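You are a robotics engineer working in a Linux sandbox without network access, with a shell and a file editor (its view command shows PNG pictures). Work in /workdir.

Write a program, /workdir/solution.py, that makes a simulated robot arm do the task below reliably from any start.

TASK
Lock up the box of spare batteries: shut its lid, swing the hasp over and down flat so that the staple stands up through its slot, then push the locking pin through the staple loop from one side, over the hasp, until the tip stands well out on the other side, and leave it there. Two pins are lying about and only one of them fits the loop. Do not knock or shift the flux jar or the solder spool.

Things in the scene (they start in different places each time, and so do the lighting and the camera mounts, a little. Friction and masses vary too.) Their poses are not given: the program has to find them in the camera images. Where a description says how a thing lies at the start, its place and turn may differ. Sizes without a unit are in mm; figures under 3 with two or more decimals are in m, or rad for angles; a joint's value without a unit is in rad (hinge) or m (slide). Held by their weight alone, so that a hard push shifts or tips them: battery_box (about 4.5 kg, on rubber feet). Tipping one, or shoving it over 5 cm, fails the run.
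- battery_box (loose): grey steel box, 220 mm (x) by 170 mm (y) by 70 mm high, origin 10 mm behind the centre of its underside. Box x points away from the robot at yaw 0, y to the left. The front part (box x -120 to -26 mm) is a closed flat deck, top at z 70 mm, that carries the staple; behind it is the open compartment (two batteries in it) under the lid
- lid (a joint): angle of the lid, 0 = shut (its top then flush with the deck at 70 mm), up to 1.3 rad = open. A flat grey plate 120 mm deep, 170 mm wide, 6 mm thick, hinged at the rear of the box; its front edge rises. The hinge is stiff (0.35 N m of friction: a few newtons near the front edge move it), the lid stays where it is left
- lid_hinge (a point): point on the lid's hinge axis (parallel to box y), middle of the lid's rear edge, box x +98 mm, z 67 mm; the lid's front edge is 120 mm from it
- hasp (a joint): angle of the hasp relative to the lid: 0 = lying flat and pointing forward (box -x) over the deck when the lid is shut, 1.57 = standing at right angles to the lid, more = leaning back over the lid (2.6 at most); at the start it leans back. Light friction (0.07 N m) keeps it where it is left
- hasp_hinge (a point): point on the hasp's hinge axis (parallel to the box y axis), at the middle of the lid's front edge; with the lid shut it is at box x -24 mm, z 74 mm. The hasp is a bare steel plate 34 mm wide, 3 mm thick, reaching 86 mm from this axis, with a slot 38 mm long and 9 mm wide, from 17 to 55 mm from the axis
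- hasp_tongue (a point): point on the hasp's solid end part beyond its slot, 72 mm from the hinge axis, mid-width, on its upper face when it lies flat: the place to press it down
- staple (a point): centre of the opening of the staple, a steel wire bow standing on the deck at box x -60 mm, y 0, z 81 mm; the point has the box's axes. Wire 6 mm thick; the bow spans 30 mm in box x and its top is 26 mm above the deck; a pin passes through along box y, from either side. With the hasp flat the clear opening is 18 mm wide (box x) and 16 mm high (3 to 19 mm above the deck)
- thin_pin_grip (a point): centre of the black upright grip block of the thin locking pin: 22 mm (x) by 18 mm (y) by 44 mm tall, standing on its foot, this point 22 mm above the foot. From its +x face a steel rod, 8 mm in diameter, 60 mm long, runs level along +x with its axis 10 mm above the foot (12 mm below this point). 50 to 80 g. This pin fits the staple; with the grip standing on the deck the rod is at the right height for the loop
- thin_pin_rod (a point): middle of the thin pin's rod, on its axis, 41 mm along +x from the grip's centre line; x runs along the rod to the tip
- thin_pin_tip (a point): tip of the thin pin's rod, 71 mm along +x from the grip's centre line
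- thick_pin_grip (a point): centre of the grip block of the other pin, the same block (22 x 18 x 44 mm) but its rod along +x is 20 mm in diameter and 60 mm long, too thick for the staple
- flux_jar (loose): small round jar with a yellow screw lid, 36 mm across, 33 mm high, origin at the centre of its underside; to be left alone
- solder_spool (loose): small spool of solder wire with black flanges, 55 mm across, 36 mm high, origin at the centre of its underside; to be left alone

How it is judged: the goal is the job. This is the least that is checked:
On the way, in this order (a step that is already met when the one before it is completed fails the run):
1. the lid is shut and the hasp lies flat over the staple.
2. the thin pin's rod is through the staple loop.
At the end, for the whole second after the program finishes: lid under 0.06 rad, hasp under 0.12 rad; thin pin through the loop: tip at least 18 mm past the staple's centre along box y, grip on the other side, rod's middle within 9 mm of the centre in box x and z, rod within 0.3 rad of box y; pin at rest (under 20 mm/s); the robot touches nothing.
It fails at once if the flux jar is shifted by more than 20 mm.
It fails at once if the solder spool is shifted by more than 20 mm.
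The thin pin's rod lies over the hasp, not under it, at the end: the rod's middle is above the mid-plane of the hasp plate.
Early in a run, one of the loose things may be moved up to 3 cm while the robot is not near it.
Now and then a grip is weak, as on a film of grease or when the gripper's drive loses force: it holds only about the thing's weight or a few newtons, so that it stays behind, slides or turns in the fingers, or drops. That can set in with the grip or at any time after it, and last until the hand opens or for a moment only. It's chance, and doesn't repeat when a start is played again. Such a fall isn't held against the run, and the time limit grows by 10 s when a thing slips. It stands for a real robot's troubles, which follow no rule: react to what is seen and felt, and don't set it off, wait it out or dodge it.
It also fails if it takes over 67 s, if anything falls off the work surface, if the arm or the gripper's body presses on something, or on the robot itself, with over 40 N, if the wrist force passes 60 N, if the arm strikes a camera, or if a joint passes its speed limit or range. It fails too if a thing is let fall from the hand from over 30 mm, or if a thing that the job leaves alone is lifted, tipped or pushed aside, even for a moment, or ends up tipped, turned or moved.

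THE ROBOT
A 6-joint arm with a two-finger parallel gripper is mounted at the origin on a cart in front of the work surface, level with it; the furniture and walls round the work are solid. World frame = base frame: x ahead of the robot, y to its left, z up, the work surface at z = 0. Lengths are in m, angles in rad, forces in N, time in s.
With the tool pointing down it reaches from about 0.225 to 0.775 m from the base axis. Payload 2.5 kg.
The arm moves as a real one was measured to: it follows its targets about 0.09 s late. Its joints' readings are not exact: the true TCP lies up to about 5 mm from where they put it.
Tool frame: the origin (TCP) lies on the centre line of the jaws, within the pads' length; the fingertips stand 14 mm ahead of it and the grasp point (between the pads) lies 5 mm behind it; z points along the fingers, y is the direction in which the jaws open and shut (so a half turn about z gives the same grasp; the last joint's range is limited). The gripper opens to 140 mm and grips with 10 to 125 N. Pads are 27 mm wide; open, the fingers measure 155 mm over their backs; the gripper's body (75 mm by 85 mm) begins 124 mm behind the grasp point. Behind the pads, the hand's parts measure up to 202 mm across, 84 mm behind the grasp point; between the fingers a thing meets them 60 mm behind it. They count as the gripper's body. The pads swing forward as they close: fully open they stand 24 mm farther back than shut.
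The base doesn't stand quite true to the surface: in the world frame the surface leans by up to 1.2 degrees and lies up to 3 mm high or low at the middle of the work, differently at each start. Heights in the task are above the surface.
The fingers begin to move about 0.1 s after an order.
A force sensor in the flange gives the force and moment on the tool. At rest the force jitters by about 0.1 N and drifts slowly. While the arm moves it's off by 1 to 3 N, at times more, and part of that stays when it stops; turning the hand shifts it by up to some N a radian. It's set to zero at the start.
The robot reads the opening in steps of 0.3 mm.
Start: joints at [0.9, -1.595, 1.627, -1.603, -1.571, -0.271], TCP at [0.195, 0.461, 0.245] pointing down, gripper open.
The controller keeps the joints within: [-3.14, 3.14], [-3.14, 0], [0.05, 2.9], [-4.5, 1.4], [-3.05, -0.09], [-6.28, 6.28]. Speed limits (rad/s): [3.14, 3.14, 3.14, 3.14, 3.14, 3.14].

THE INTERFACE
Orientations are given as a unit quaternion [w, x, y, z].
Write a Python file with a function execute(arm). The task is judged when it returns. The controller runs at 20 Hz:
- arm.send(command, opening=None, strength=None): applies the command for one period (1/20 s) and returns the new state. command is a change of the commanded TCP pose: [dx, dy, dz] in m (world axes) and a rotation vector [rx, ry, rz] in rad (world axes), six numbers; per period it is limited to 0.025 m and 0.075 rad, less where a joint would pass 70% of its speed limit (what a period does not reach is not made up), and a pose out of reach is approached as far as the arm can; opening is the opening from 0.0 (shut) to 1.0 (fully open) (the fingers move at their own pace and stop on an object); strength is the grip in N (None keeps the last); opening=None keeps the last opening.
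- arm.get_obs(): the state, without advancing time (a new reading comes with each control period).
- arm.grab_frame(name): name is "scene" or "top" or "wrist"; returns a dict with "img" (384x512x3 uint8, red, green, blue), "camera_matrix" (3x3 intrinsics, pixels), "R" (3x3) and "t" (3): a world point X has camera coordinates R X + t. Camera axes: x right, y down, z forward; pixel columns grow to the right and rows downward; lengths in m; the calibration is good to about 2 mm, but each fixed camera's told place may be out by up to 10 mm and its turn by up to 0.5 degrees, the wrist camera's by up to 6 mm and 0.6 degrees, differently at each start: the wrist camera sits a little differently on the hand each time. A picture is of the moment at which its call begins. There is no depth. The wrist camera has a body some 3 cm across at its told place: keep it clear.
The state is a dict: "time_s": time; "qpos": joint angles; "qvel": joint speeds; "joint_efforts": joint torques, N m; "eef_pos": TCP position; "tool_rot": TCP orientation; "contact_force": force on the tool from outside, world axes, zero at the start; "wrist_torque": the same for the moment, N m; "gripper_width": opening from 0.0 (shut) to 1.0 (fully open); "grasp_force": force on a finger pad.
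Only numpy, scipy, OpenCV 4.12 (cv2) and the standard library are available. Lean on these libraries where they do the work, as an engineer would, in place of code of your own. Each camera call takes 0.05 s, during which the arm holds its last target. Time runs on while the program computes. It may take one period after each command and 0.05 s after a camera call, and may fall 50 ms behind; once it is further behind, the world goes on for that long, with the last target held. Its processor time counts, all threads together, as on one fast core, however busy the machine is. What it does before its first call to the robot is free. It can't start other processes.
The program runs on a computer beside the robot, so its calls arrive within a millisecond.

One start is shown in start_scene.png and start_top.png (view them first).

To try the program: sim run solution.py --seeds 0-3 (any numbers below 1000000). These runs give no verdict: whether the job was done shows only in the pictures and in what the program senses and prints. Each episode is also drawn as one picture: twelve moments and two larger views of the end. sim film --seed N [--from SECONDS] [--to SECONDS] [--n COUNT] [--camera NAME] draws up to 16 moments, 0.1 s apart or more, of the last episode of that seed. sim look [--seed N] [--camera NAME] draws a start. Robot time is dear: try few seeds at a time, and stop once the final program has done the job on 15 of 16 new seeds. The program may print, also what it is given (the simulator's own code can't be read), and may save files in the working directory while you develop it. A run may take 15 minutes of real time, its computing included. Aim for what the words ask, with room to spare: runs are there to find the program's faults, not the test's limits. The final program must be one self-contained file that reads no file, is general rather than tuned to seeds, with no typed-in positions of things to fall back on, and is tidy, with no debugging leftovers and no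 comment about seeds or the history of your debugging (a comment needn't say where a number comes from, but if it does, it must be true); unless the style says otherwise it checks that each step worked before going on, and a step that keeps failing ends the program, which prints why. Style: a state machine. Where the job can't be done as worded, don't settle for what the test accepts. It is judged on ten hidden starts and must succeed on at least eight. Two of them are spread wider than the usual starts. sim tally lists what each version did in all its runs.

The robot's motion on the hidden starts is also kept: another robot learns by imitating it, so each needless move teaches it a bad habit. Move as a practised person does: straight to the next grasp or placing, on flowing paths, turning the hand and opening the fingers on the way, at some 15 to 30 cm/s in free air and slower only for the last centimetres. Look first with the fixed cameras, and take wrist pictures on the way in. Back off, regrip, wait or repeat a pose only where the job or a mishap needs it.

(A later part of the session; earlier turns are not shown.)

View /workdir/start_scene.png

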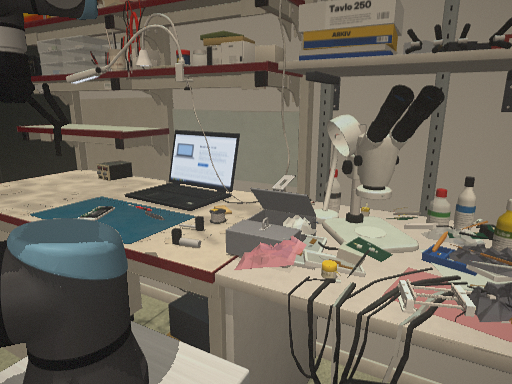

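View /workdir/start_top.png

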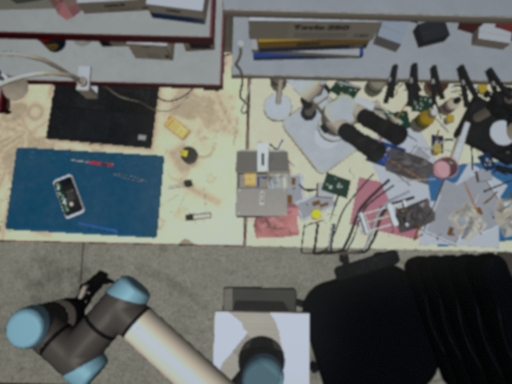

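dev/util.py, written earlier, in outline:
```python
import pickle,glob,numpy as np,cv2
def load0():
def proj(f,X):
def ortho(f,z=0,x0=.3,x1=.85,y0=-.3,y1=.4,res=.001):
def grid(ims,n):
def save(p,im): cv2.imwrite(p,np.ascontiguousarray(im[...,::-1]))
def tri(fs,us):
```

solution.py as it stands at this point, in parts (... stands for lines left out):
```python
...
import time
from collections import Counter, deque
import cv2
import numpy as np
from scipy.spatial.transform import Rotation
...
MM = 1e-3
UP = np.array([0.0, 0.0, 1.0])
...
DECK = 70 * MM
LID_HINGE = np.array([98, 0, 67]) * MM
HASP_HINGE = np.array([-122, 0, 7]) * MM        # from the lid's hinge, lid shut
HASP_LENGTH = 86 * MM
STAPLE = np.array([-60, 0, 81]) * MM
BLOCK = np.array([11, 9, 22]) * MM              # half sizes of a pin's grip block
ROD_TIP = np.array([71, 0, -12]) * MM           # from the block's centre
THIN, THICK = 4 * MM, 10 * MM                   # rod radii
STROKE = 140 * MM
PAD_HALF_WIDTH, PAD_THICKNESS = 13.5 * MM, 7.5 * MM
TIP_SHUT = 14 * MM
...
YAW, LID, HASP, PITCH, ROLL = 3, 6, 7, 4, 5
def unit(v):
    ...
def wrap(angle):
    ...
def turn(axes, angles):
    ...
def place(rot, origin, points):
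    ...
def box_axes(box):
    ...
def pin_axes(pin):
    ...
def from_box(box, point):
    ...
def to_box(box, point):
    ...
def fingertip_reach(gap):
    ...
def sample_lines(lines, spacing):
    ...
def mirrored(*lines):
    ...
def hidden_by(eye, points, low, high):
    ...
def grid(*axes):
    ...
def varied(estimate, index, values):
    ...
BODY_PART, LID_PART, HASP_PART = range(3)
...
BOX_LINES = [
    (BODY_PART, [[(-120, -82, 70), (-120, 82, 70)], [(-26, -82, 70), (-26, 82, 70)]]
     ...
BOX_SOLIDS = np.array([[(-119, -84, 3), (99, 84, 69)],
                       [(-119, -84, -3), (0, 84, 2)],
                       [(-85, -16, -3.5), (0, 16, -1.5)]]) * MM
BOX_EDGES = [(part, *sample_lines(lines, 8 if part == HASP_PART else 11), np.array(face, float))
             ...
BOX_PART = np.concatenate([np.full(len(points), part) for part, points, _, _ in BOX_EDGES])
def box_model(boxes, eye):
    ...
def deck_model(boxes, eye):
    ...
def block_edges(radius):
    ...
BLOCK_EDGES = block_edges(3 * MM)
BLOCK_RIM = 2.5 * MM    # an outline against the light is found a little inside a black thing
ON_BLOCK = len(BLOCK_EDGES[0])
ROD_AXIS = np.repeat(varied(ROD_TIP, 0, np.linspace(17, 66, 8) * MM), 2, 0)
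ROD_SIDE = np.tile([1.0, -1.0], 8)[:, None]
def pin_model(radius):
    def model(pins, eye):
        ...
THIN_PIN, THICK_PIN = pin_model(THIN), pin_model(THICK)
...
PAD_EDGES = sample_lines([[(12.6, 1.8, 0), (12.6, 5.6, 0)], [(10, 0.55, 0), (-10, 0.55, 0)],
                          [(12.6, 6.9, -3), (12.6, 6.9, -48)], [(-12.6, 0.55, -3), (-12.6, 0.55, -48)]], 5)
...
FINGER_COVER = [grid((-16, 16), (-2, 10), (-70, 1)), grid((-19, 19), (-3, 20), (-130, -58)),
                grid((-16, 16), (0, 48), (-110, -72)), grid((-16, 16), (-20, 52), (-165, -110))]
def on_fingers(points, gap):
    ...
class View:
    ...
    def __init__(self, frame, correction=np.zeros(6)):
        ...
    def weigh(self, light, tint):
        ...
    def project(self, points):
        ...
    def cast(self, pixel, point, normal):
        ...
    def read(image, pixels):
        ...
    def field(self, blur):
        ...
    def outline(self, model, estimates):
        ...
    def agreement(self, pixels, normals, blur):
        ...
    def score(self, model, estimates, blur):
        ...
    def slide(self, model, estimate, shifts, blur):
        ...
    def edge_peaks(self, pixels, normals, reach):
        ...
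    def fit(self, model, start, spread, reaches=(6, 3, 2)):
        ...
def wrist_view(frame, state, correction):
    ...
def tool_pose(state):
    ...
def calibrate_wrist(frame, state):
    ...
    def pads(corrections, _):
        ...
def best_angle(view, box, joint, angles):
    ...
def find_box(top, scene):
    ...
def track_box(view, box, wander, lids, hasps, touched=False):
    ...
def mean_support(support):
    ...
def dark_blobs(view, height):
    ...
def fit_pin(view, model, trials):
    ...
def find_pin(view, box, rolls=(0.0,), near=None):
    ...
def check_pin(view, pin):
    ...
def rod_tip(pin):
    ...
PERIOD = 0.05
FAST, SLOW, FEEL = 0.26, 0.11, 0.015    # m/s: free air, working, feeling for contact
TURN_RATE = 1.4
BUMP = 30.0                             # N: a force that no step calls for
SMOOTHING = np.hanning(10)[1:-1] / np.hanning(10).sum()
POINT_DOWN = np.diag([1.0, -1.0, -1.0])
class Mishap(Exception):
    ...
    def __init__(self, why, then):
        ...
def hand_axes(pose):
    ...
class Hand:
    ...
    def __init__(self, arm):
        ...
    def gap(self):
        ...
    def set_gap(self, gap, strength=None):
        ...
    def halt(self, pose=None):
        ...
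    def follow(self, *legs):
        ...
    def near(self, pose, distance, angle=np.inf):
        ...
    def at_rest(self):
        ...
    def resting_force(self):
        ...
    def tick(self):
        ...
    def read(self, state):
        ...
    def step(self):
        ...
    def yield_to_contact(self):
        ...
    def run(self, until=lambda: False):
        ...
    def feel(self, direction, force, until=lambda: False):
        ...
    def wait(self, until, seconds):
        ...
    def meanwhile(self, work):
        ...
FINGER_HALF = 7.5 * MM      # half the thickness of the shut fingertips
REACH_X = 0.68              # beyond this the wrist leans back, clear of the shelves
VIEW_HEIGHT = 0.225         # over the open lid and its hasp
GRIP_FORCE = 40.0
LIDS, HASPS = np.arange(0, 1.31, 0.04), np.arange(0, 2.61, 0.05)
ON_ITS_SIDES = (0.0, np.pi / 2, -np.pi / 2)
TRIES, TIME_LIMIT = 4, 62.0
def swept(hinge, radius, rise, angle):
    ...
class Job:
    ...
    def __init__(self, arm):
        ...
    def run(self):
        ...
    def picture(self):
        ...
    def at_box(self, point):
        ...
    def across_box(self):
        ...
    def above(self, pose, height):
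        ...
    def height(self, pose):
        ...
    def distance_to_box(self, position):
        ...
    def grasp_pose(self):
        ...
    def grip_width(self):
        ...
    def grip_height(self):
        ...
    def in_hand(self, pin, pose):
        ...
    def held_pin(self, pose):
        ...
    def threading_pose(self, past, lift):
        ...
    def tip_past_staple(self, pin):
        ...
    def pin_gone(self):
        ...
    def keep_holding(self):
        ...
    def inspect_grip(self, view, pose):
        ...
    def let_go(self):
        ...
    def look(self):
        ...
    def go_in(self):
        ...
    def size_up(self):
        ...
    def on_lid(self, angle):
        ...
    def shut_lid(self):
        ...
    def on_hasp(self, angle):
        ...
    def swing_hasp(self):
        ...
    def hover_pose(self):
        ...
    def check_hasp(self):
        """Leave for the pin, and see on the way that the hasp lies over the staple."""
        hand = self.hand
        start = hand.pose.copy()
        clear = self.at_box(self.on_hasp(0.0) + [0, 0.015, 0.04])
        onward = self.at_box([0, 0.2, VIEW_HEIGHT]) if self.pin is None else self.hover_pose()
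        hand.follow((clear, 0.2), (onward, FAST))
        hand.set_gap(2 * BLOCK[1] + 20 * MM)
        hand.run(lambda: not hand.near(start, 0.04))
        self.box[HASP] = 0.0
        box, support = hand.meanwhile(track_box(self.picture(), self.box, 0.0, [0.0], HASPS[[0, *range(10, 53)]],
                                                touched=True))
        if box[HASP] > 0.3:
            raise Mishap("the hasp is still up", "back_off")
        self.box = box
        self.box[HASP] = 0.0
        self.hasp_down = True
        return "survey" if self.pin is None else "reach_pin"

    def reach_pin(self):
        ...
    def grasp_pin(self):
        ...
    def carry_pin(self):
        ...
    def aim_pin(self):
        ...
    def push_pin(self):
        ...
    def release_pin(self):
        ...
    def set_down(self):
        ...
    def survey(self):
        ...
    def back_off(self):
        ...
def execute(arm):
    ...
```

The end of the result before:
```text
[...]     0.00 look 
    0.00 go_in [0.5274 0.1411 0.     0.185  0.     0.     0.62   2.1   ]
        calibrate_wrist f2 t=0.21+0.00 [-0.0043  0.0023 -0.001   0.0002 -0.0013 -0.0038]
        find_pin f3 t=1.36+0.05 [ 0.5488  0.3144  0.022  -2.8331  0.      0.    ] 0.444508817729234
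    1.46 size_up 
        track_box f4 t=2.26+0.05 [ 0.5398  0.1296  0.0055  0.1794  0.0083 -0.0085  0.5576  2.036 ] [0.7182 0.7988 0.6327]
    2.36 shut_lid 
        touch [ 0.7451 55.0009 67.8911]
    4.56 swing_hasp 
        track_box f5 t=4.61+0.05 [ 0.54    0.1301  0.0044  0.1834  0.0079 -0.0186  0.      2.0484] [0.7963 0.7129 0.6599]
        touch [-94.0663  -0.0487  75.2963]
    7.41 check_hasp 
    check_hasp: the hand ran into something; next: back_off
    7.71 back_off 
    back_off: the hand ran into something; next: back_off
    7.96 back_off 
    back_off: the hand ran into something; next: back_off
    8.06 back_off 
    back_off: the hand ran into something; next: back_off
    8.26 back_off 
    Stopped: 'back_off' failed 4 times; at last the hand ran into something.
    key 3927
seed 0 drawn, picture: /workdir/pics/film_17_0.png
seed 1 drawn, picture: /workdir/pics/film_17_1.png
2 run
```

```bash
cd /workdir/dev; cat > lg.py <<'E'
import sys
from util import *
D=pickle.load(open('d2/%s.pkl'%sys.argv[1],'rb'));t0,t1=map(float,sys.argv[2:4]);st=int(sys.argv[4]) if len(sys.argv)>4 else 1
np.set_printoptions(precision=1,suppress=True,linewidth=200)
for s,c,o,r,cmd in D['L'][::st]:
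    if t0<=r['time_s']<=t1: print('%.2f %-10s'%(r['time_s'],s),r['eef_pos']*1e3,'d',c[:3]*1e3,'F',r['contact_force'],'T',r['wrist_torque']*10,'w %.1f g %.1f'%(r['gripper_width']*140,r['grasp_force']))
E
python3 lg.py 3927 2.6 8.4
```

View /workdir/pics/film_17_1.png

```text
2.61 shut_lid   [520.7 251.2 231.6] d [ 4.  -5.4 -5.1] F [-7.7  6.6  1.5] T [ 0.5  0.5 -1.4] w 0.0 g 0.0
2.66 shut_lid   [524.7 246.1 227.4] d [ 4.  -5.8 -6.1] F [-7.3  6.1  1.7] T [ 0.6  0.4 -1.4] w 0.0 g 0.0
2.71 shut_lid   [528.8 240.6 222.1] d [ 4.  -6.1 -6.6] F [-7.3  5.5  1.2] T [ 0.5  0.4 -1.3] w 0.0 g 0.0
2.76 shut_lid   [532.8 234.7 216. ] d [ 4.1 -6.1 -6.8] F [-7.9  5.7  1.9] T [ 0.3  0.4 -1.3] w 0.0 g 0.0
2.81 shut_lid   [536.8 228.7 209.4] d [ 4.1 -6.1 -6.8] F [-7.5  5.7  1.4] T [ 0.   0.4 -1.2] w 0.0 g 0.0
2.86 shut_lid   [540.9 222.6 202.6] d [ 4.1 -6.1 -6.8] F [-6.8  6.2 -0.3] T [ 0.1  0.4 -1.3] w 0.0 g 0.0
2.91 shut_lid   [544.9 216.4 195.8] d [ 3.9 -6.  -6.7] F [-7.6  5.6  0.1] T [ 0.1  0.3 -1.4] w 0.0 g 0.0
2.96 shut_lid   [548.8 210.4 189. ] d [ 3.4 -5.7 -6.5] F [-8.2  5.3  0.4] T [-0.2  0.2 -1.3] w 0.0 g 0.0
3.01 shut_lid   [552.4 204.5 182.5] d [ 2.3 -4.9 -6.1] F [-7.8  5.9  0.3] T [-0.4 -0.1 -1.5] w 0.0 g 0.0
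3.06 shut_lid   [555.2 199.2 176.1] d [ 0.8 -3.8 -5.6] F [-7.   4.9 -0.3] T [-0.8 -0.5 -1.3] w 0.0 g 0.0
3.11 shut_lid   [556.9 194.7 170.1] d [-0.9 -2.6 -5. ] F [-6.1  4.7 -0.4] T [-0.9 -0.8 -1.3] w 0.0 g 0.0
3.16 shut_lid   [557.  191.3 164.6] d [-2.2 -1.6 -4.6] F [-5.8  4.6 -0.1] T [-1.1 -0.7 -1.3] w 0.0 g 0.0
3.21 shut_lid   [555.8 189.  159.7] d [-2.9 -0.9 -4.4] F [-5.6  5.  -0.8] T [-0.8 -0.5 -1.2] w 0.0 g 0.0
3.26 shut_lid   [553.5 187.5 155.1] d [-3.1 -0.6 -4.4] F [-6.2  5.7 -0.1] T [-0.4  0.  -1.2] w 0.0 g 0.0
3.31 shut_lid   [550.7 186.6 150.6] d [-3.  -0.5 -4.6] F [-7.4  6.2  0.1] T [-0.3  0.5 -1.4] w 0.0 g 0.0
3.36 shut_lid   [547.8 186.  146.2] d [-2.7 -0.5 -4.7] F [-8.   5.9  0.3] T [ 0.1  0.6 -1.2] w 0.0 g 0.0
3.41 shut_lid   [545.1 185.5 141.7] d [-2.5 -0.4 -4.9] F [-6.4  5.5  3.6] T [-0.3  1.3 -1.3] w 0.0 g 0.9
3.46 shut_lid   [542.4 185.1 137. ] d [-2.2 -0.4 -5. ] F [-8.2  5.1  4.2] T [-1.2  4.1 -1.1] w 0.0 g 1.1
3.51 shut_lid   [540.  184.7 132.1] d [-2.  -0.3 -5.1] F [-8.7  5.7  3.4] T [-1.5  4.1 -1.3] w 0.0 g 1.1
3.56 shut_lid   [537.8 184.3 127.1] d [-1.7 -0.3 -5.1] F [-8.5  5.2  2.8] T [-1.6  4.3 -1.1] w 0.0 g 1.0
3.61 shut_lid   [535.9 184.  122. ] d [-1.4 -0.2 -5. ] F [-8.1  5.4  2. ] T [-1.7  4.2 -1.2] w 0.0 g 1.0
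3.66 shut_lid   [534.3 183.7 116.9] d [-1.1 -0.2 -4.6] F [-8.8  5.2  1.8] T [-1.9  4.9 -1.3] w 0.0 g 0.9
3.71 shut_lid   [533.  183.5 112.2] d [-0.8 -0.1 -3.9] F [-8.1  5.4  1.8] T [-2.   4.7 -1.2] w 0.0 g 0.9
3.76 shut_lid   [531.9 183.3 107.8] d [-0.5 -0.1 -3.2] F [-8.3  5.5  1.2] T [-2.4  5.3 -1.2] w 0.0 g 0.8
3.81 shut_lid   [531.1 183.2 104.1] d [-0.3 -0.  -2.5] F [-8.8  5.1  1.7] T [-2.7  5.3 -1.1] w 0.0 g 0.8
3.86 shut_lid   [530.6 183.2 101.1] d [-0.2 -0.  -1.9] F [-8.5  5.2  1.6] T [-2.2  4.4 -1.4] w 0.0 g 0.8
3.91 shut_lid   [530.3 183.1  98.8] d [-0.1 -0.  -1.4] F [-9.1  5.   2.1] T [-2.7  5.1 -1.3] w 0.0 g 0.8
3.96 shut_lid   [530.1 183.1  97. ] d [-0.1 -0.  -1.1] F [-8.7  5.2  1.5] T [-2.1  4.6 -1.3] w 0.0 g 0.7
4.01 shut_lid   [530.  183.1  95.7] d [-0.   0.  -0.9] F [-8.8  5.4  1.4] T [-2.3  4.7 -1.4] w 0.0 g 0.7
4.06 shut_lid   [530.  183.1  94.6] d [-0.   0.  -0.8] F [-8.4  5.4  1.8] T [-2.2  5.  -1.3] w 0.0 g 0.7
4.11 shut_lid   [530.  183.1  93.7] d [ 0.   0.  -0.7] F [-8.1  5.6  1.3] T [-1.7  4.9 -1.3] w 0.0 g 0.7
4.16 shut_lid   [530.  183.1  92.9] d [ 0.   0.  -0.7] F [-8.4  5.4  1.9] T [-1.5  4.8 -1.4] w 0.0 g 0.7
4.21 shut_lid   [530.  183.1  92.2] d [ 0.   0.  -0.7] F [-8.5  5.   1.6] T [-1.6  5.4 -1.3] w 0.0 g 0.7
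4.26 shut_lid   [530.  183.1  91.4] d [ 0.   0.  -0.7] F [-8.4  5.   1.9] T [-1.3  5.  -1.3] w 0.0 g 0.7
4.31 shut_lid   [529.9 183.1  90.7] d [ 0.   0.  -0.7] F [-8.4  5.4  1.8] T [-1.4  5.4 -1.4] w 0.0 g 0.7
4.36 shut_lid   [529.9 183.2  89.9] d [ 0.   0.  -0.7] F [-8.8  5.6  1.8] T [-1.3  5.5 -1.4] w 0.0 g 0.7
4.41 shut_lid   [529.9 183.2  89.2] d [ 0.   0.  -0.7] F [-9.1  5.5  2.1] T [-1.1  5.4 -1.4] w 0.0 g 0.7
4.46 shut_lid   [529.9 183.2  88.4] d [ 0.   0.  -0.7] F [-8.8  5.1  1.9] T [-1.1  5.  -1.4] w 0.0 g 0.7
4.51 shut_lid   [530.  183.2  87.8] d [ 0.   0.  -0.7] F [-12.3   4.8  13.3] T [-2.2 18.4 -1.3] w 0.0 g 6.5
4.56 shut_lid   [530.1 183.2  87.7] d [-0.2  0.1  1.6] F [-15.    4.5  17.6] T [-4.1 27.5 -1.4] w 0.0 g 8.8
4.66 swing_hasp [529.8 183.2  88.1] d [0.1 0.  0.2] F [-8.3  4.8  1.1] T [-2.   3.7 -1.4] w 0.0 g 0.5
4.71 swing_hasp [529.9 183.3  88.2] d [0.6 0.  0.8] F [-7.5  5.1 -0.2] T [ 0.   0.7 -1.3] w 0.0 g 0.0
4.76 swing_hasp [530.3 183.3  88.7] d [1.6 0.1 2. ] F [-7.6  5.4 -0.2] T [-0.   1.1 -1.3] w 0.0 g 0.0
4.81 swing_hasp [531.3 183.3  90. ] d [2.7 0.1 3.6] F [-7.8  5.8 -0.5] T [-0.1  1.4 -1.3] w 0.0 g 0.0
4.86 swing_hasp [533.3 183.4  92.6] d [3.9 0.  5.1] F [-7.7  5.8 -1. ] T [ 0.1  1.5 -1.3] w 0.0 g 0.0
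4.91 swing_hasp [536.4 183.4  96.7] d [ 4.8 -0.1  6.3] F [-8.4  5.5 -1.5] T [ 0.3  1.4 -1.4] w 0.0 g 0.0
4.96 swing_hasp [540.6 183.4 102.1] d [ 5.3 -0.2  7. ] F [-8.7  4.8 -1.2] T [ 0.2  1.1 -1.3] w 0.0 g 0.0
5.01 swing_hasp [545.5 183.3 108.5] d [ 5.4 -0.3  7.1] F [-8.   5.7 -0.3] T [ 0.3  0.8 -1.4] w 0.0 g 0.0
5.06 swing_hasp [550.8 183.1 115.4] d [ 5.4 -0.5  7. ] F [-8.6  5.8 -0.5] T [ 0.3  0.8 -1.5] w 0.0 g 0.0
5.11 swing_hasp [556.2 182.7 122.4] d [ 5.  -1.   6.4] F [-7.4  6.1  0.1] T [ 0.5  0.5 -1.3] w 0.0 g 0.0
5.16 swing_hasp [561.4 182.  129.1] d [ 4.4 -2.   5.3] F [-7.6  5.4  0.5] T [ 0.7  0.3 -1.2] w 0.0 g 0.0
5.21 swing_hasp [566.2 180.5 135. ] d [ 3.5 -3.3  3.9] F [-6.8  6.7  0.2] T [ 1.   0.  -1.2] w 0.0 g 0.0
5.26 swing_hasp [570.2 178.  139.7] d [ 2.6 -4.8  2.3] F [-7.2  7.3 -0.7] T [ 1.3 -0.  -1.2] w 0.0 g 0.0
5.31 swing_hasp [573.4 174.1 143.1] d [ 1.9 -5.9  1. ] F [-7.4  6.9  0.6] T [ 1.2  0.2 -1.3] w 0.0 g 0.0
5.36 swing_hasp [575.8 169.1 145. ] d [ 1.2 -6.4  0.3] F [-7.1  5.7  0.4] T [ 0.8  0.  -1.3] w 0.0 g 0.0
5.41 swing_hasp [577.5 163.2 146. ] d [ 0.4 -6.3  0.2] F [-7.5  5.7 -0.4] T [ 0.3  0.1 -1.3] w 0.0 g 0.0
5.46 swing_hasp [578.3 157.  146.4] d [-0.9 -5.6  0.3] F [-6.6  5.9 -0.1] T [-0.2 -0.2 -1.3] w 0.0 g 0.0
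5.51 swing_hasp [578.  151.1 146.6] d [-2.4 -4.6  0.6] F [-6.4  5.7 -0. ] T [-0.7 -0.4 -1.2] w 0.0 g 0.0
5.56 swing_hasp [576.5 145.8 147.1] d [-3.9 -3.6  1. ] F [-5.4  5.4  0.1] T [-0.6 -0.6 -1.3] w 0.0 g 0.0
5.61 swing_hasp [573.6 141.6 147.8] d [-5.1 -2.7  1.4] F [-6.4  5.9 -0.7] T [-0.6 -0.4 -1.3] w 0.0 g 0.0
5.66 swing_hasp [569.4 138.2 148.9] d [-5.7 -2.1  1.7] F [-6.2  5.6 -0.4] T [-0.6 -0.1 -1.2] w 0.0 g 0.0
5.71 swing_hasp [564.2 135.7 150.4] d [-5.9 -1.6  1.9] F [-6.9  5.2 -1.4] T [-0.4  0.1 -1.2] w 0.0 g 0.0
5.76 swing_hasp [558.6 133.7 152.1] d [-6.  -1.4  1.9] F [-5.7  6.3 -0.8] T [ 2.2 -3.8 -1.3] w -0.0 g 0.7
5.81 swing_hasp [552.9 132.2 154.1] d [-6.1 -1.2  1.7] F [-5.9  6.5  0.6] T [ 3.7 -3.7 -1.4] w -0.0 g 0.7
5.86 swing_hasp [546.9 130.9 155.9] d [-6.2 -1.2  1.3] F [-5.6  6.3  1.1] T [ 3.  -3.1 -1.4] w -0.0 g 0.7
5.91 swing_hasp [540.8 129.6 157.4] d [-6.3 -1.2  0.8] F [-6.3  7.4  0.6] T [ 2.7 -2.6 -1.3] w -0.0 g 0.6
5.96 swing_hasp [534.6 128.4 158.5] d [-6.3 -1.2  0.3] F [-6.7  6.2  0.5] T [ 2.2 -2.3 -1.4] w -0.0 g 0.5
6.01 swing_hasp [528.3 127.2 159.1] d [-6.3 -1.2 -0.2] F [-6.1  6.2  1.2] T [ 1.8 -2.2 -1.4] w -0.0 g 0.5
6.06 swing_hasp [522.  126.  159.2] d [-6.3 -1.2 -0.7] F [-5.5  5.8  1.6] T [ 1.3 -1.9 -1.3] w -0.0 g 0.4
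6.11 swing_hasp [515.7 124.9 158.9] d [-6.2 -1.1 -1.2] F [-6.5  6.8  0.7] T [ 1.  -1.6 -1.3] w -0.0 g 0.4
6.16 swing_hasp [509.4 123.7 157.9] d [-6.1 -1.1 -1.7] F [-5.9  6.2  0.5] T [ 0.8 -1.5 -1.3] w -0.0 g 0.4
6.21 swing_hasp [503.2 122.6 156.5] d [-6.  -1.1 -2.1] F [-6.   6.4 -0. ] T [ 1.  -3.5 -1.4] w -0.0 g 0.5
6.26 swing_hasp [497.1 121.4 154.7] d [-5.9 -1.1 -2.4] F [-5.7  6.7  0.1] T [ 1.  -3.5 -1.4] w -0.0 g 0.5
6.31 swing_hasp [491.2 120.3 152.5] d [-5.7 -1.  -2.8] F [-5.6  5.8 -0.5] T [ 1.  -3.6 -1.4] w -0.0 g 0.5
6.36 swing_hasp [485.4 119.3 150. ] d [-5.5 -1.  -3.2] F [-5.9  6.4 -0.3] T [ 0.9 -3.4 -1.3] w -0.0 g 0.4
6.41 swing_hasp [479.8 118.2 147. ] d [-5.2 -0.9 -3.7] F [-5.5  6.5  0.8] T [ 0.7 -3.3 -1.3] w -0.0 g 0.4
6.46 swing_hasp [474.4 117.3 143.6] d [-4.8 -0.9 -4.2] F [-5.8  5.8 -0.3] T [ 0.7 -3.2 -1.3] w -0.0 g 0.4
6.51 swing_hasp [469.4 116.4 139.7] d [-4.4 -0.8 -4.6] F [-5.6  5.5  0.5] T [ 0.7 -3.  -1.1] w -0.0 g 0.4
6.56 swing_hasp [464.8 115.5 135.4] d [-4.  -0.7 -5. ] F [-6.   6.7  0.7] T [ 0.7 -2.8 -1.3] w -0.0 g 0.4
6.61 swing_hasp [460.5 114.7 130.7] d [-3.5 -0.6 -5.3] F [-6.5  5.9  0.1] T [ 0.6 -2.5 -1.2] w -0.0 g 0.4
6.66 swing_hasp [456.8 114.1 125.7] d [-2.8 -0.5 -5.3] F [-6.8  5.4  0.6] T [ 0.5 -2.2 -1.3] w -0.0 g 0.4
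6.71 swing_hasp [453.5 113.5 120.5] d [-2.1 -0.4 -4.9] F [-7.6  4.7  1.6] T [ 0.4 -2.  -1.3] w -0.0 g 0.3
6.76 swing_hasp [450.9 113.1 115.4] d [-1.5 -0.3 -4.3] F [-6.5  5.4  1. ] T [ 0.2 -1.7 -1.2] w -0.0 g 0.3
6.81 swing_hasp [448.9 112.7 110.8] d [-0.9 -0.2 -3.6] F [-6.5  6.4 -0.2] T [ 0.2 -1.5 -1.2] w -0.0 g 0.3
6.86 swing_hasp [447.6 112.5 106.7] d [-0.5 -0.1 -2.8] F [-6.3  6.5  0.3] T [ 0.2 -1.4 -1.2] w -0.0 g 0.3
6.91 swing_hasp [446.7 112.3 103.4] d [-0.3 -0.  -2.2] F [-7.   5.6  0.1] T [ 0.3 -1.4 -1.3] w -0.0 g 0.3
6.96 swing_hasp [446.2 112.3 100.7] d [-0.2 -0.  -1.7] F [-7.   6.2  1. ] T [ 0.2 -1.5 -1.2] w -0.0 g 0.3
7.01 swing_hasp [445.9 112.2  98.7] d [-0.1 -0.  -1.3] F [-6.6  5.5  0.8] T [ 0.2 -1.2 -1.2] w -0.0 g 0.3
7.06 swing_hasp [445.8 112.2  97.1] d [-0. -0. -1.] F [-6.3  5.4  0.5] T [ 0.2 -1.6 -1.2] w -0.0 g 0.3
7.11 swing_hasp [445.7 112.2  95.8] d [ 0.   0.  -0.8] F [-7.   6.1  1. ] T [ 0.  -1.3 -1.3] w -0.0 g 0.3
7.16 swing_hasp [445.7 112.2  94.8] d [ 0.   0.  -0.8] F [-7.1  6.   0.6] T [ 0.  -1.1 -1.4] w -0.0 g 0.3
7.21 swing_hasp [445.7 112.2  94. ] d [ 0.   0.  -0.7] F [-7.3  5.3  0.8] T [-0.2 -0.5 -1.3] w -0.0 g 0.3
7.26 swing_hasp [445.7 112.2  93.2] d [ 0.   0.  -0.7] F [-7.3  5.4  0.9] T [-0.2 -0.  -1.3] w -0.0 g 0.3
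7.31 swing_hasp [445.7 112.2  92.4] d [ 0.   0.  -0.7] F [-7.9  5.5  3.1] T [-0.5  1.3 -1.3] w -0.0 g 1.4
7.36 swing_hasp [445.8 112.2  91.9] d [ 0.   0.  -0.7] F [-11.8   5.2  12.9] T [-0.7 14.4 -1.3] w 0.0 g 6.0
7.41 swing_hasp [445.9 112.2  91.6] d [-0.1  0.1  1.7] F [-13.7   5.1  18.1] T [-1.  22.1 -1.2] w 0.0 g 9.0
7.46 check_hasp [445.8 112.2  92. ] d [-0.   0.1  0.2] F [-11.2   5.2   9.5] T [-1.1 13.4 -1.4] w 0.0 g 4.3
7.51 check_hasp [445.7 112.3  92.4] d [-0.1  0.4  1.1] F [-8.7  4.7  2.6] T [-2.4  4.1 -1.3] w 0.0 g 1.1
7.56 check_hasp [445.6 112.6  93.1] d [-0.3  1.   2.6] F [-7.5  5.1 -0.7] T [-0.5  0.7 -1.3] w 10.0 g 0.0
7.61 check_hasp [447.2 113.4  95.6] d [-0.5  1.8  4.7] F [ 12.2   4.3 -22.6] T [ -4.4 -57.7  -2.2] w 21.4 g 31.3
7.66 check_hasp [444.6 114.4  97.4] d [-0.5  2.7  6.4] F [ -4.2   1.9 -42.9] T [-9.2 -7.  -2.5] w 21.7 g 33.9
7.71 check_hasp [442.2 116.2  99.8] d [  0.3  -3.9 -10.1] F [-16.    9.6 -23.2] T [10.3 31.6 -2.9] w 21.7 g 35.2
7.76 back_off   [442.5 116.1  98.7] d [0.  0.  0.2] F [-14.1   5.3 -23.5] T [ 0.5 26.5 -3. ] w 21.7 g 35.2
7.81 back_off   [442.3 115.   96.4] d [0.  0.  0.9] F [-17.6   7.9  -5.4] T [ 7.9 32.2 -1.8] w 21.7 g 36.6
7.86 back_off   [442.3 115.   96.5] d [0.  0.  2.1] F [-16.6   8.7 -14.2] T [10.8 31.6 -1.9] w 21.7 g 36.3
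7.91 back_off   [442.1 114.9  97.3] d [0.  0.  3.8] F [ -5.5   8.2 -39.1] T [ 7.9 -2.7 -2.4] w 21.7 g 34.7
7.96 back_off   [442.2 114.7  98.8] d [-2.7  0.6 -7.1] F [ -5.2   5.  -27.9] T [-2.4 -0.6 -2.1] w 21.7 g 34.5
8.01 back_off   [441.7 114.7  97.8] d [0.  0.  0.2] F [ -6.5   4.5 -29.6] T [-5.7  0.2 -2.4] w 21.7 g 34.5
8.06 back_off   [441.  114.7  96.4] d [-0.4 -0.3  0.4] F [ -7.3   4.4 -12.2] T [-6.5 -0.6 -2.5] w 21.7 g 35.3
8.11 back_off   [441.  114.6  96.4] d [0.  0.  0.2] F [ -4.6   4.3 -15.8] T [-4.9 -8.4 -2.6] w 21.7 g 34.8
8.16 back_off   [440.9 114.6  96.6] d [0.  0.  0.9] F [ -1.4   4.8 -21.6] T [ -4.2 -17.4  -2.6] w 21.7 g 33.8
8.21 back_off   [440.7 114.6  96.9] d [0.  0.  2.1] F [  2.6   5.3 -33.3] T [ -3.3 -29.   -2.8] w 21.7 g 33.0
8.26 back_off   [439.9 114.7  97.2] d [-0.9 -0.1 -4.1] F [ -7.1   6.1 -31.2] T [ 1.1  1.7 -2.5] w 21.7 g 34.7
8.31 back_off   [439.6 114.8  96.5] d [0.  0.  0.2] F [-10.4   6.   -9.7] T [ 1.1  9.3 -2.4] w 21.7 g 35.5
8.36 back_off   [439.7 114.8  96.2] d [0.  0.  0.9] F [-12.1   5.4  -5.2] T [ 1.  15.5 -2.2] w 21.7 g 35.9
```

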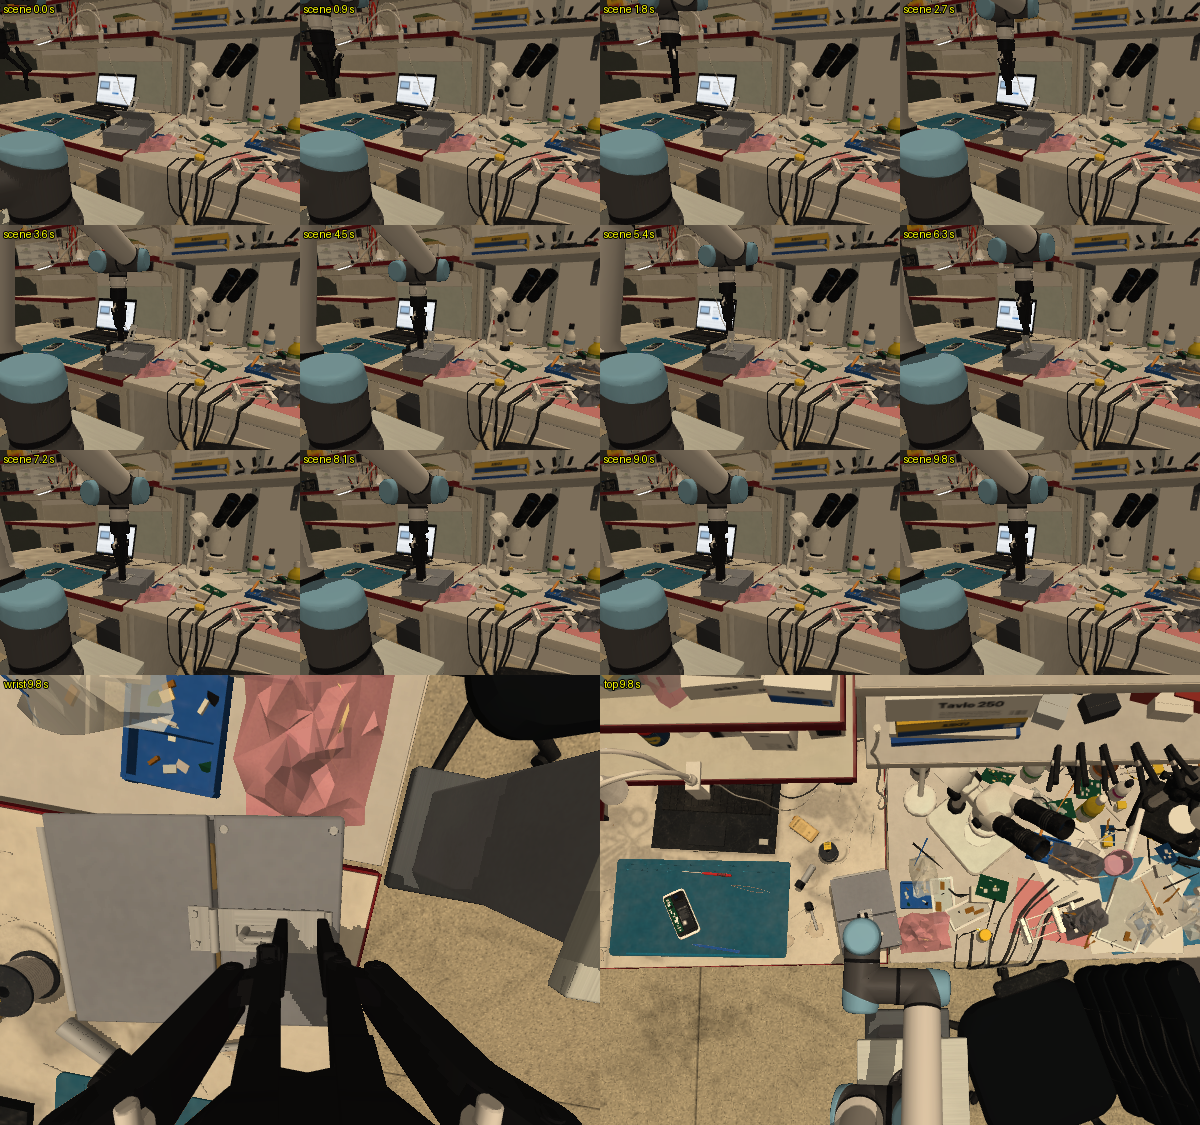

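```bash
cd /workdir; python3 - <<'E'
s=open('solution.py').read()
s=s.replace("""        hand.set_gap(2 * BLOCK[1] + 20 * MM)
        hand.run(lambda: not hand.near(start, 0.04))
""","""        hand.run(lambda: not hand.near(start, 0.04))
""")
open('solution.py','w').write(s)
E
sim run dev/dbg.py --seeds 0-2
```

```text
seed 0: ran (35.21 s, 0.16 s of it while the program computed)
  peaks (forces smoothed over 0.04 s; joint_speed as a share of its limit): {'wrist_N': 22.37, 'joint_speed': 0.42}
  printed:
    0.00 look 
    0.00 go_in [ 0.5647  0.0204  0.     -0.1991  0.      0.      0.76    2.1   ]
        calibrate_wrist f2 t=0.31+0.10 [ 0.0015  0.0034 -0.0019 -0.0003 -0.0021 -0.0045]
        find_pin f3 t=1.61+0.10 [0.4429 0.1826 0.022  1.3222 0.     0.    ] 0.6416785375167765
    1.76 size_up 
        track_box f4 t=2.66+0.10 [ 0.5636  0.0221  0.0002 -0.1922  0.0155 -0.0133  0.7533  2.1608] [0.7431 0.7897 0.4941]
    2.81 shut_lid 
        touch [ 1.3746 55.0048 75.2943]
    4.66 swing_hasp 
        track_box f5 t=4.71+0.05 [ 0.5661  0.0216  0.0064 -0.1923  0.0036 -0.0311  0.      2.3097] [0.6489 0.54   0.277 ]
        touch [-94.1204   0.0139  75.6248]
    7.66 check_hasp 
        track_box f6 t=8.26+0.05 [ 0.5661  0.0199  0.0061 -0.1973 -0.0097 -0.0362  0.     -0.0143] [0.7741 0.6162 0.4123]
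    8.36 reach_pin 
        find_pin f7 t=10.11+0.05 [0.452  0.1952 0.0222 1.3257 0.     0.    ] 0.8972019652905142
    10.21 grasp_pin 
    11.51 carry_pin 
        check_pin f8 t=12.06+0.00 [0.4513 0.1922 0.0731 1.3221 0.     0.    ] True
    12.11 aim_pin 
        track_box f9 t=14.36+0.00 [ 0.5665  0.0204  0.006  -0.1988  0.0018 -0.0467  0.      0.    ] [0.661  0.6512 0.4257]
        check_pin f9 t=14.41+0.00 [ 0.5166  0.1223  0.1271 -1.5395  0.      0.    ] True
        touch [-59.5091  79.5835  77.6975]
    15.66 push_pin [-0.0026  0.0004  0.0099  0.0001  0.      0.    ]
    17.01 release_pin 
        check_pin f10 t=17.91+0.00 [ 0.5108  0.0633  0.0919 -1.7858  0.      0.    ] False
    release_pin: the pin is not seen well through the loop; next: survey
    17.96 survey 
        find_pin f11 t=18.41+0.10 None 0.0
        find_pin f12 t=19.56+0.10 None 0.0
        find_pin f13 t=20.66+0.05 None 0.0
        find_pin f14 t=22.21+0.15 None 0.0
    survey: the thin pin is nowhere to be seen; next: survey
    22.41 survey 
        find_pin f15 t=22.51+0.10 None 0.0
        find_pin f16 t=23.51+0.05 None 0.0
        find_pin f17 t=24.56+0.05 None 0.0
        find_pin f18 t=26.11+0.10 None 0.0
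    survey: the thin pin is nowhere to be seen; next: survey
    26.26 survey 
        find_pin f19 t=26.36+0.05 None 0.0
        find_pin f20 t=27.31+0.05 None 0.0
        find_pin f21 t=28.36+0.05 None 0.0
        find_pin f22 t=29.91+0.10 None 0.0
    survey: the thin pin is nowhere to be seen; next: survey
    30.06 survey 
        find_pin f23 t=30.16+0.05 None 0.0
        find_pin f24 t=31.11+0.05 None 0.0
        find_pin f25 t=32.16+0.05 None 0.0
        find_pin f26 t=33.71+0.15 None 0.0
    Stopped: 'survey' failed 4 times; at last the thin pin is nowhere to be seen.
    key 3747
seed 1: ran (20.8 s, 0.15 s of it while the program computed)
  peaks (forces smoothed over 0.04 s; joint_speed as a share of its limit): {'wrist_N': 20.1, 'joint_speed': 0.55}
  printed:
    0.00 look 
    0.00 go_in [0.5274 0.1411 0.     0.185  0.     0.     0.62   2.1   ]
        calibrate_wrist f2 t=0.30+0.10 [-0.0043  0.0023 -0.001   0.0002 -0.0013 -0.0037]
        find_pin f3 t=1.45+0.05 [ 0.5488  0.314   0.022  -2.8413  0.      0.    ] 0.45441284779792496
    1.55 size_up 
        track_box f4 t=2.35+0.10 [ 0.5398  0.1296  0.0056  0.1795  0.0081 -0.008   0.5562  2.0381] [0.7234 0.8035 0.6316]
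    2.50 shut_lid 
        touch [ 0.8137 55.0089 67.7526]
    4.70 swing_hasp 
        track_box f5 t=4.75+0.00 [ 0.54    0.1301  0.0044  0.1832  0.0083 -0.0182  0.      2.0474] [0.7952 0.719  0.6776]
        touch [-94.0579  -0.0548  75.3026]
    7.55 check_hasp 
        track_box f6 t=8.10+0.05 [ 0.5396  0.1291  0.0039  0.178   0.0048 -0.0192  0.      0.0179] [0.901  0.6315 0.4491]
    8.20 reach_pin 
        find_pin f7 t=9.10+0.05 [ 0.5416  0.2961  0.0267 -2.842   0.      0.    ] 0.43081072384706043
    9.20 grasp_pin 
    10.35 carry_pin 
        check_pin f8 t=10.90+0.00 [ 0.5408  0.2958  0.0776 -2.8408  0.      0.    ] True
    10.95 aim_pin 
        track_box f9 t=12.05+0.05 [ 0.5402  0.1295  0.0032  0.18    0.0111 -0.0208  0.      0.    ] [0.7496 0.6237 0.5915]
        check_pin f9 t=12.15+0.00 [ 0.4747  0.2152  0.1269 -1.593   0.      0.    ] True
        touch [-59.7754  82.8465  85.345 ]
    12.85 push_pin [ 0.0007  0.0004  0.01   -0.0035  0.      0.    ]
    14.20 release_pin 
        check_pin f10 t=15.10+0.00 [ 0.4736  0.1509  0.0982 -1.4104  0.      0.    ] False
    release_pin: the pin is not seen well through the loop; next: survey
    15.15 survey 
        find_pin f11 t=15.60+0.05 None 0.0
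        find_pin f12 t=16.70+0.10 None 0.0
        find_pin f13 t=17.80+0.05 None 0.0
        find_pin f14 t=19.35+0.10 [ 0.4737  0.1515  0.0941 -1.4041  0.      0.    ] 0.3023908030528653
    Locked after 19.5 s.
    key 3927
seed 2: ran (19.45 s)
  peaks (forces smoothed over 0.04 s; joint_speed as a share of its limit): {'wrist_N': 32.12, 'joint_speed': 0.56}
  printed:
    0.00 look 
    0.00 go_in [ 0.5362 -0.0222  0.     -0.1726  0.      0.      0.69    2.1   ]
        calibrate_wrist f2 t=0.15+0.00 [ 0.0005  0.0038  0.0005 -0.0001  0.0009  0.0019]
        find_pin f3 t=1.40+0.10 [ 0.5339  0.2018  0.022  -2.8787  0.      0.    ] 0.6562871770000602
    1.55 size_up 
        track_box f4 t=2.50+0.10 [ 0.5387  0.0032 -0.0037 -0.1709  0.0041 -0.0064  0.6689  1.9186] [0.7933 0.7857 0.4492]
    2.65 shut_lid 
        touch [ 1.2877 55.0103 76.583 ]
    4.30 swing_hasp 
        track_box f5 t=4.35+0.05 [ 0.5424  0.0048  0.0029 -0.1638  0.0019 -0.0317  0.      0.1933] [0.6874 0.6867 0.2799]
    swing_hasp: the hand ran into something; next: back_off
    5.50 back_off 
    6.05 size_up 
        track_box f6 t=6.75+0.05 [ 0.5337 -0.0162 -0.0022 -0.2415  0.0038 -0.0265  0.01    2.0231] [0.8846 0.6245 0.5765]
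    6.85 shut_lid 
        touch [ 0.9026 55.019  74.4672]
    8.30 swing_hasp 
        track_box f7 t=8.35+0.05 [ 0.5361 -0.0164  0.0024 -0.2381 -0.0014 -0.0339  0.      0.853 ] [0.726  0.6044 0.2188]
        touch [-94.1062   0.0455  75.5875]
    10.90 check_hasp 
        track_box f8 t=11.45+0.00 [ 0.5353 -0.0177  0.0014 -0.2515 -0.0051 -0.031   0.     -0.0064] [0.8242 0.5853 0.5277]
    11.50 reach_pin 
        find_pin f9 t=12.25+0.00 [ 0.5346  0.2077  0.0223 -2.8631  0.      0.    ] 0.7368739092589189
    12.30 grasp_pin 
    13.45 carry_pin 
        check_pin f10 t=14.00+0.00 [ 0.5317  0.2003  0.0704 -2.7987  0.      0.    ] True
    14.05 aim_pin 
        track_box f11 t=14.70+0.00 [ 0.5359 -0.0168  0.0005 -0.2369  0.0123 -0.0417  0.      0.    ] [0.6893 0.4342 0.5057]
        check_pin f11 t=14.75+0.00 [ 0.5022  0.099   0.1234 -1.97    0.      0.    ] True
        touch [-59.0615  81.6972  80.107 ]
    15.80 push_pin [-0.0008 -0.      0.01   -0.0054  0.      0.    ]
    17.15 release_pin 
        check_pin f12 t=18.10+0.00 [ 0.4827  0.0278  0.0899 -1.7924  0.      0.    ] True
    Locked after 18.1 s.
    key 3537
seed 0 drawn, picture: /workdir/pics/film_20_0.png
seed 1 drawn, picture: /workdir/pics/film_20_1.png
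seed 2 drawn, picture: /workdir/pics/film_20_2.png
3 run
```

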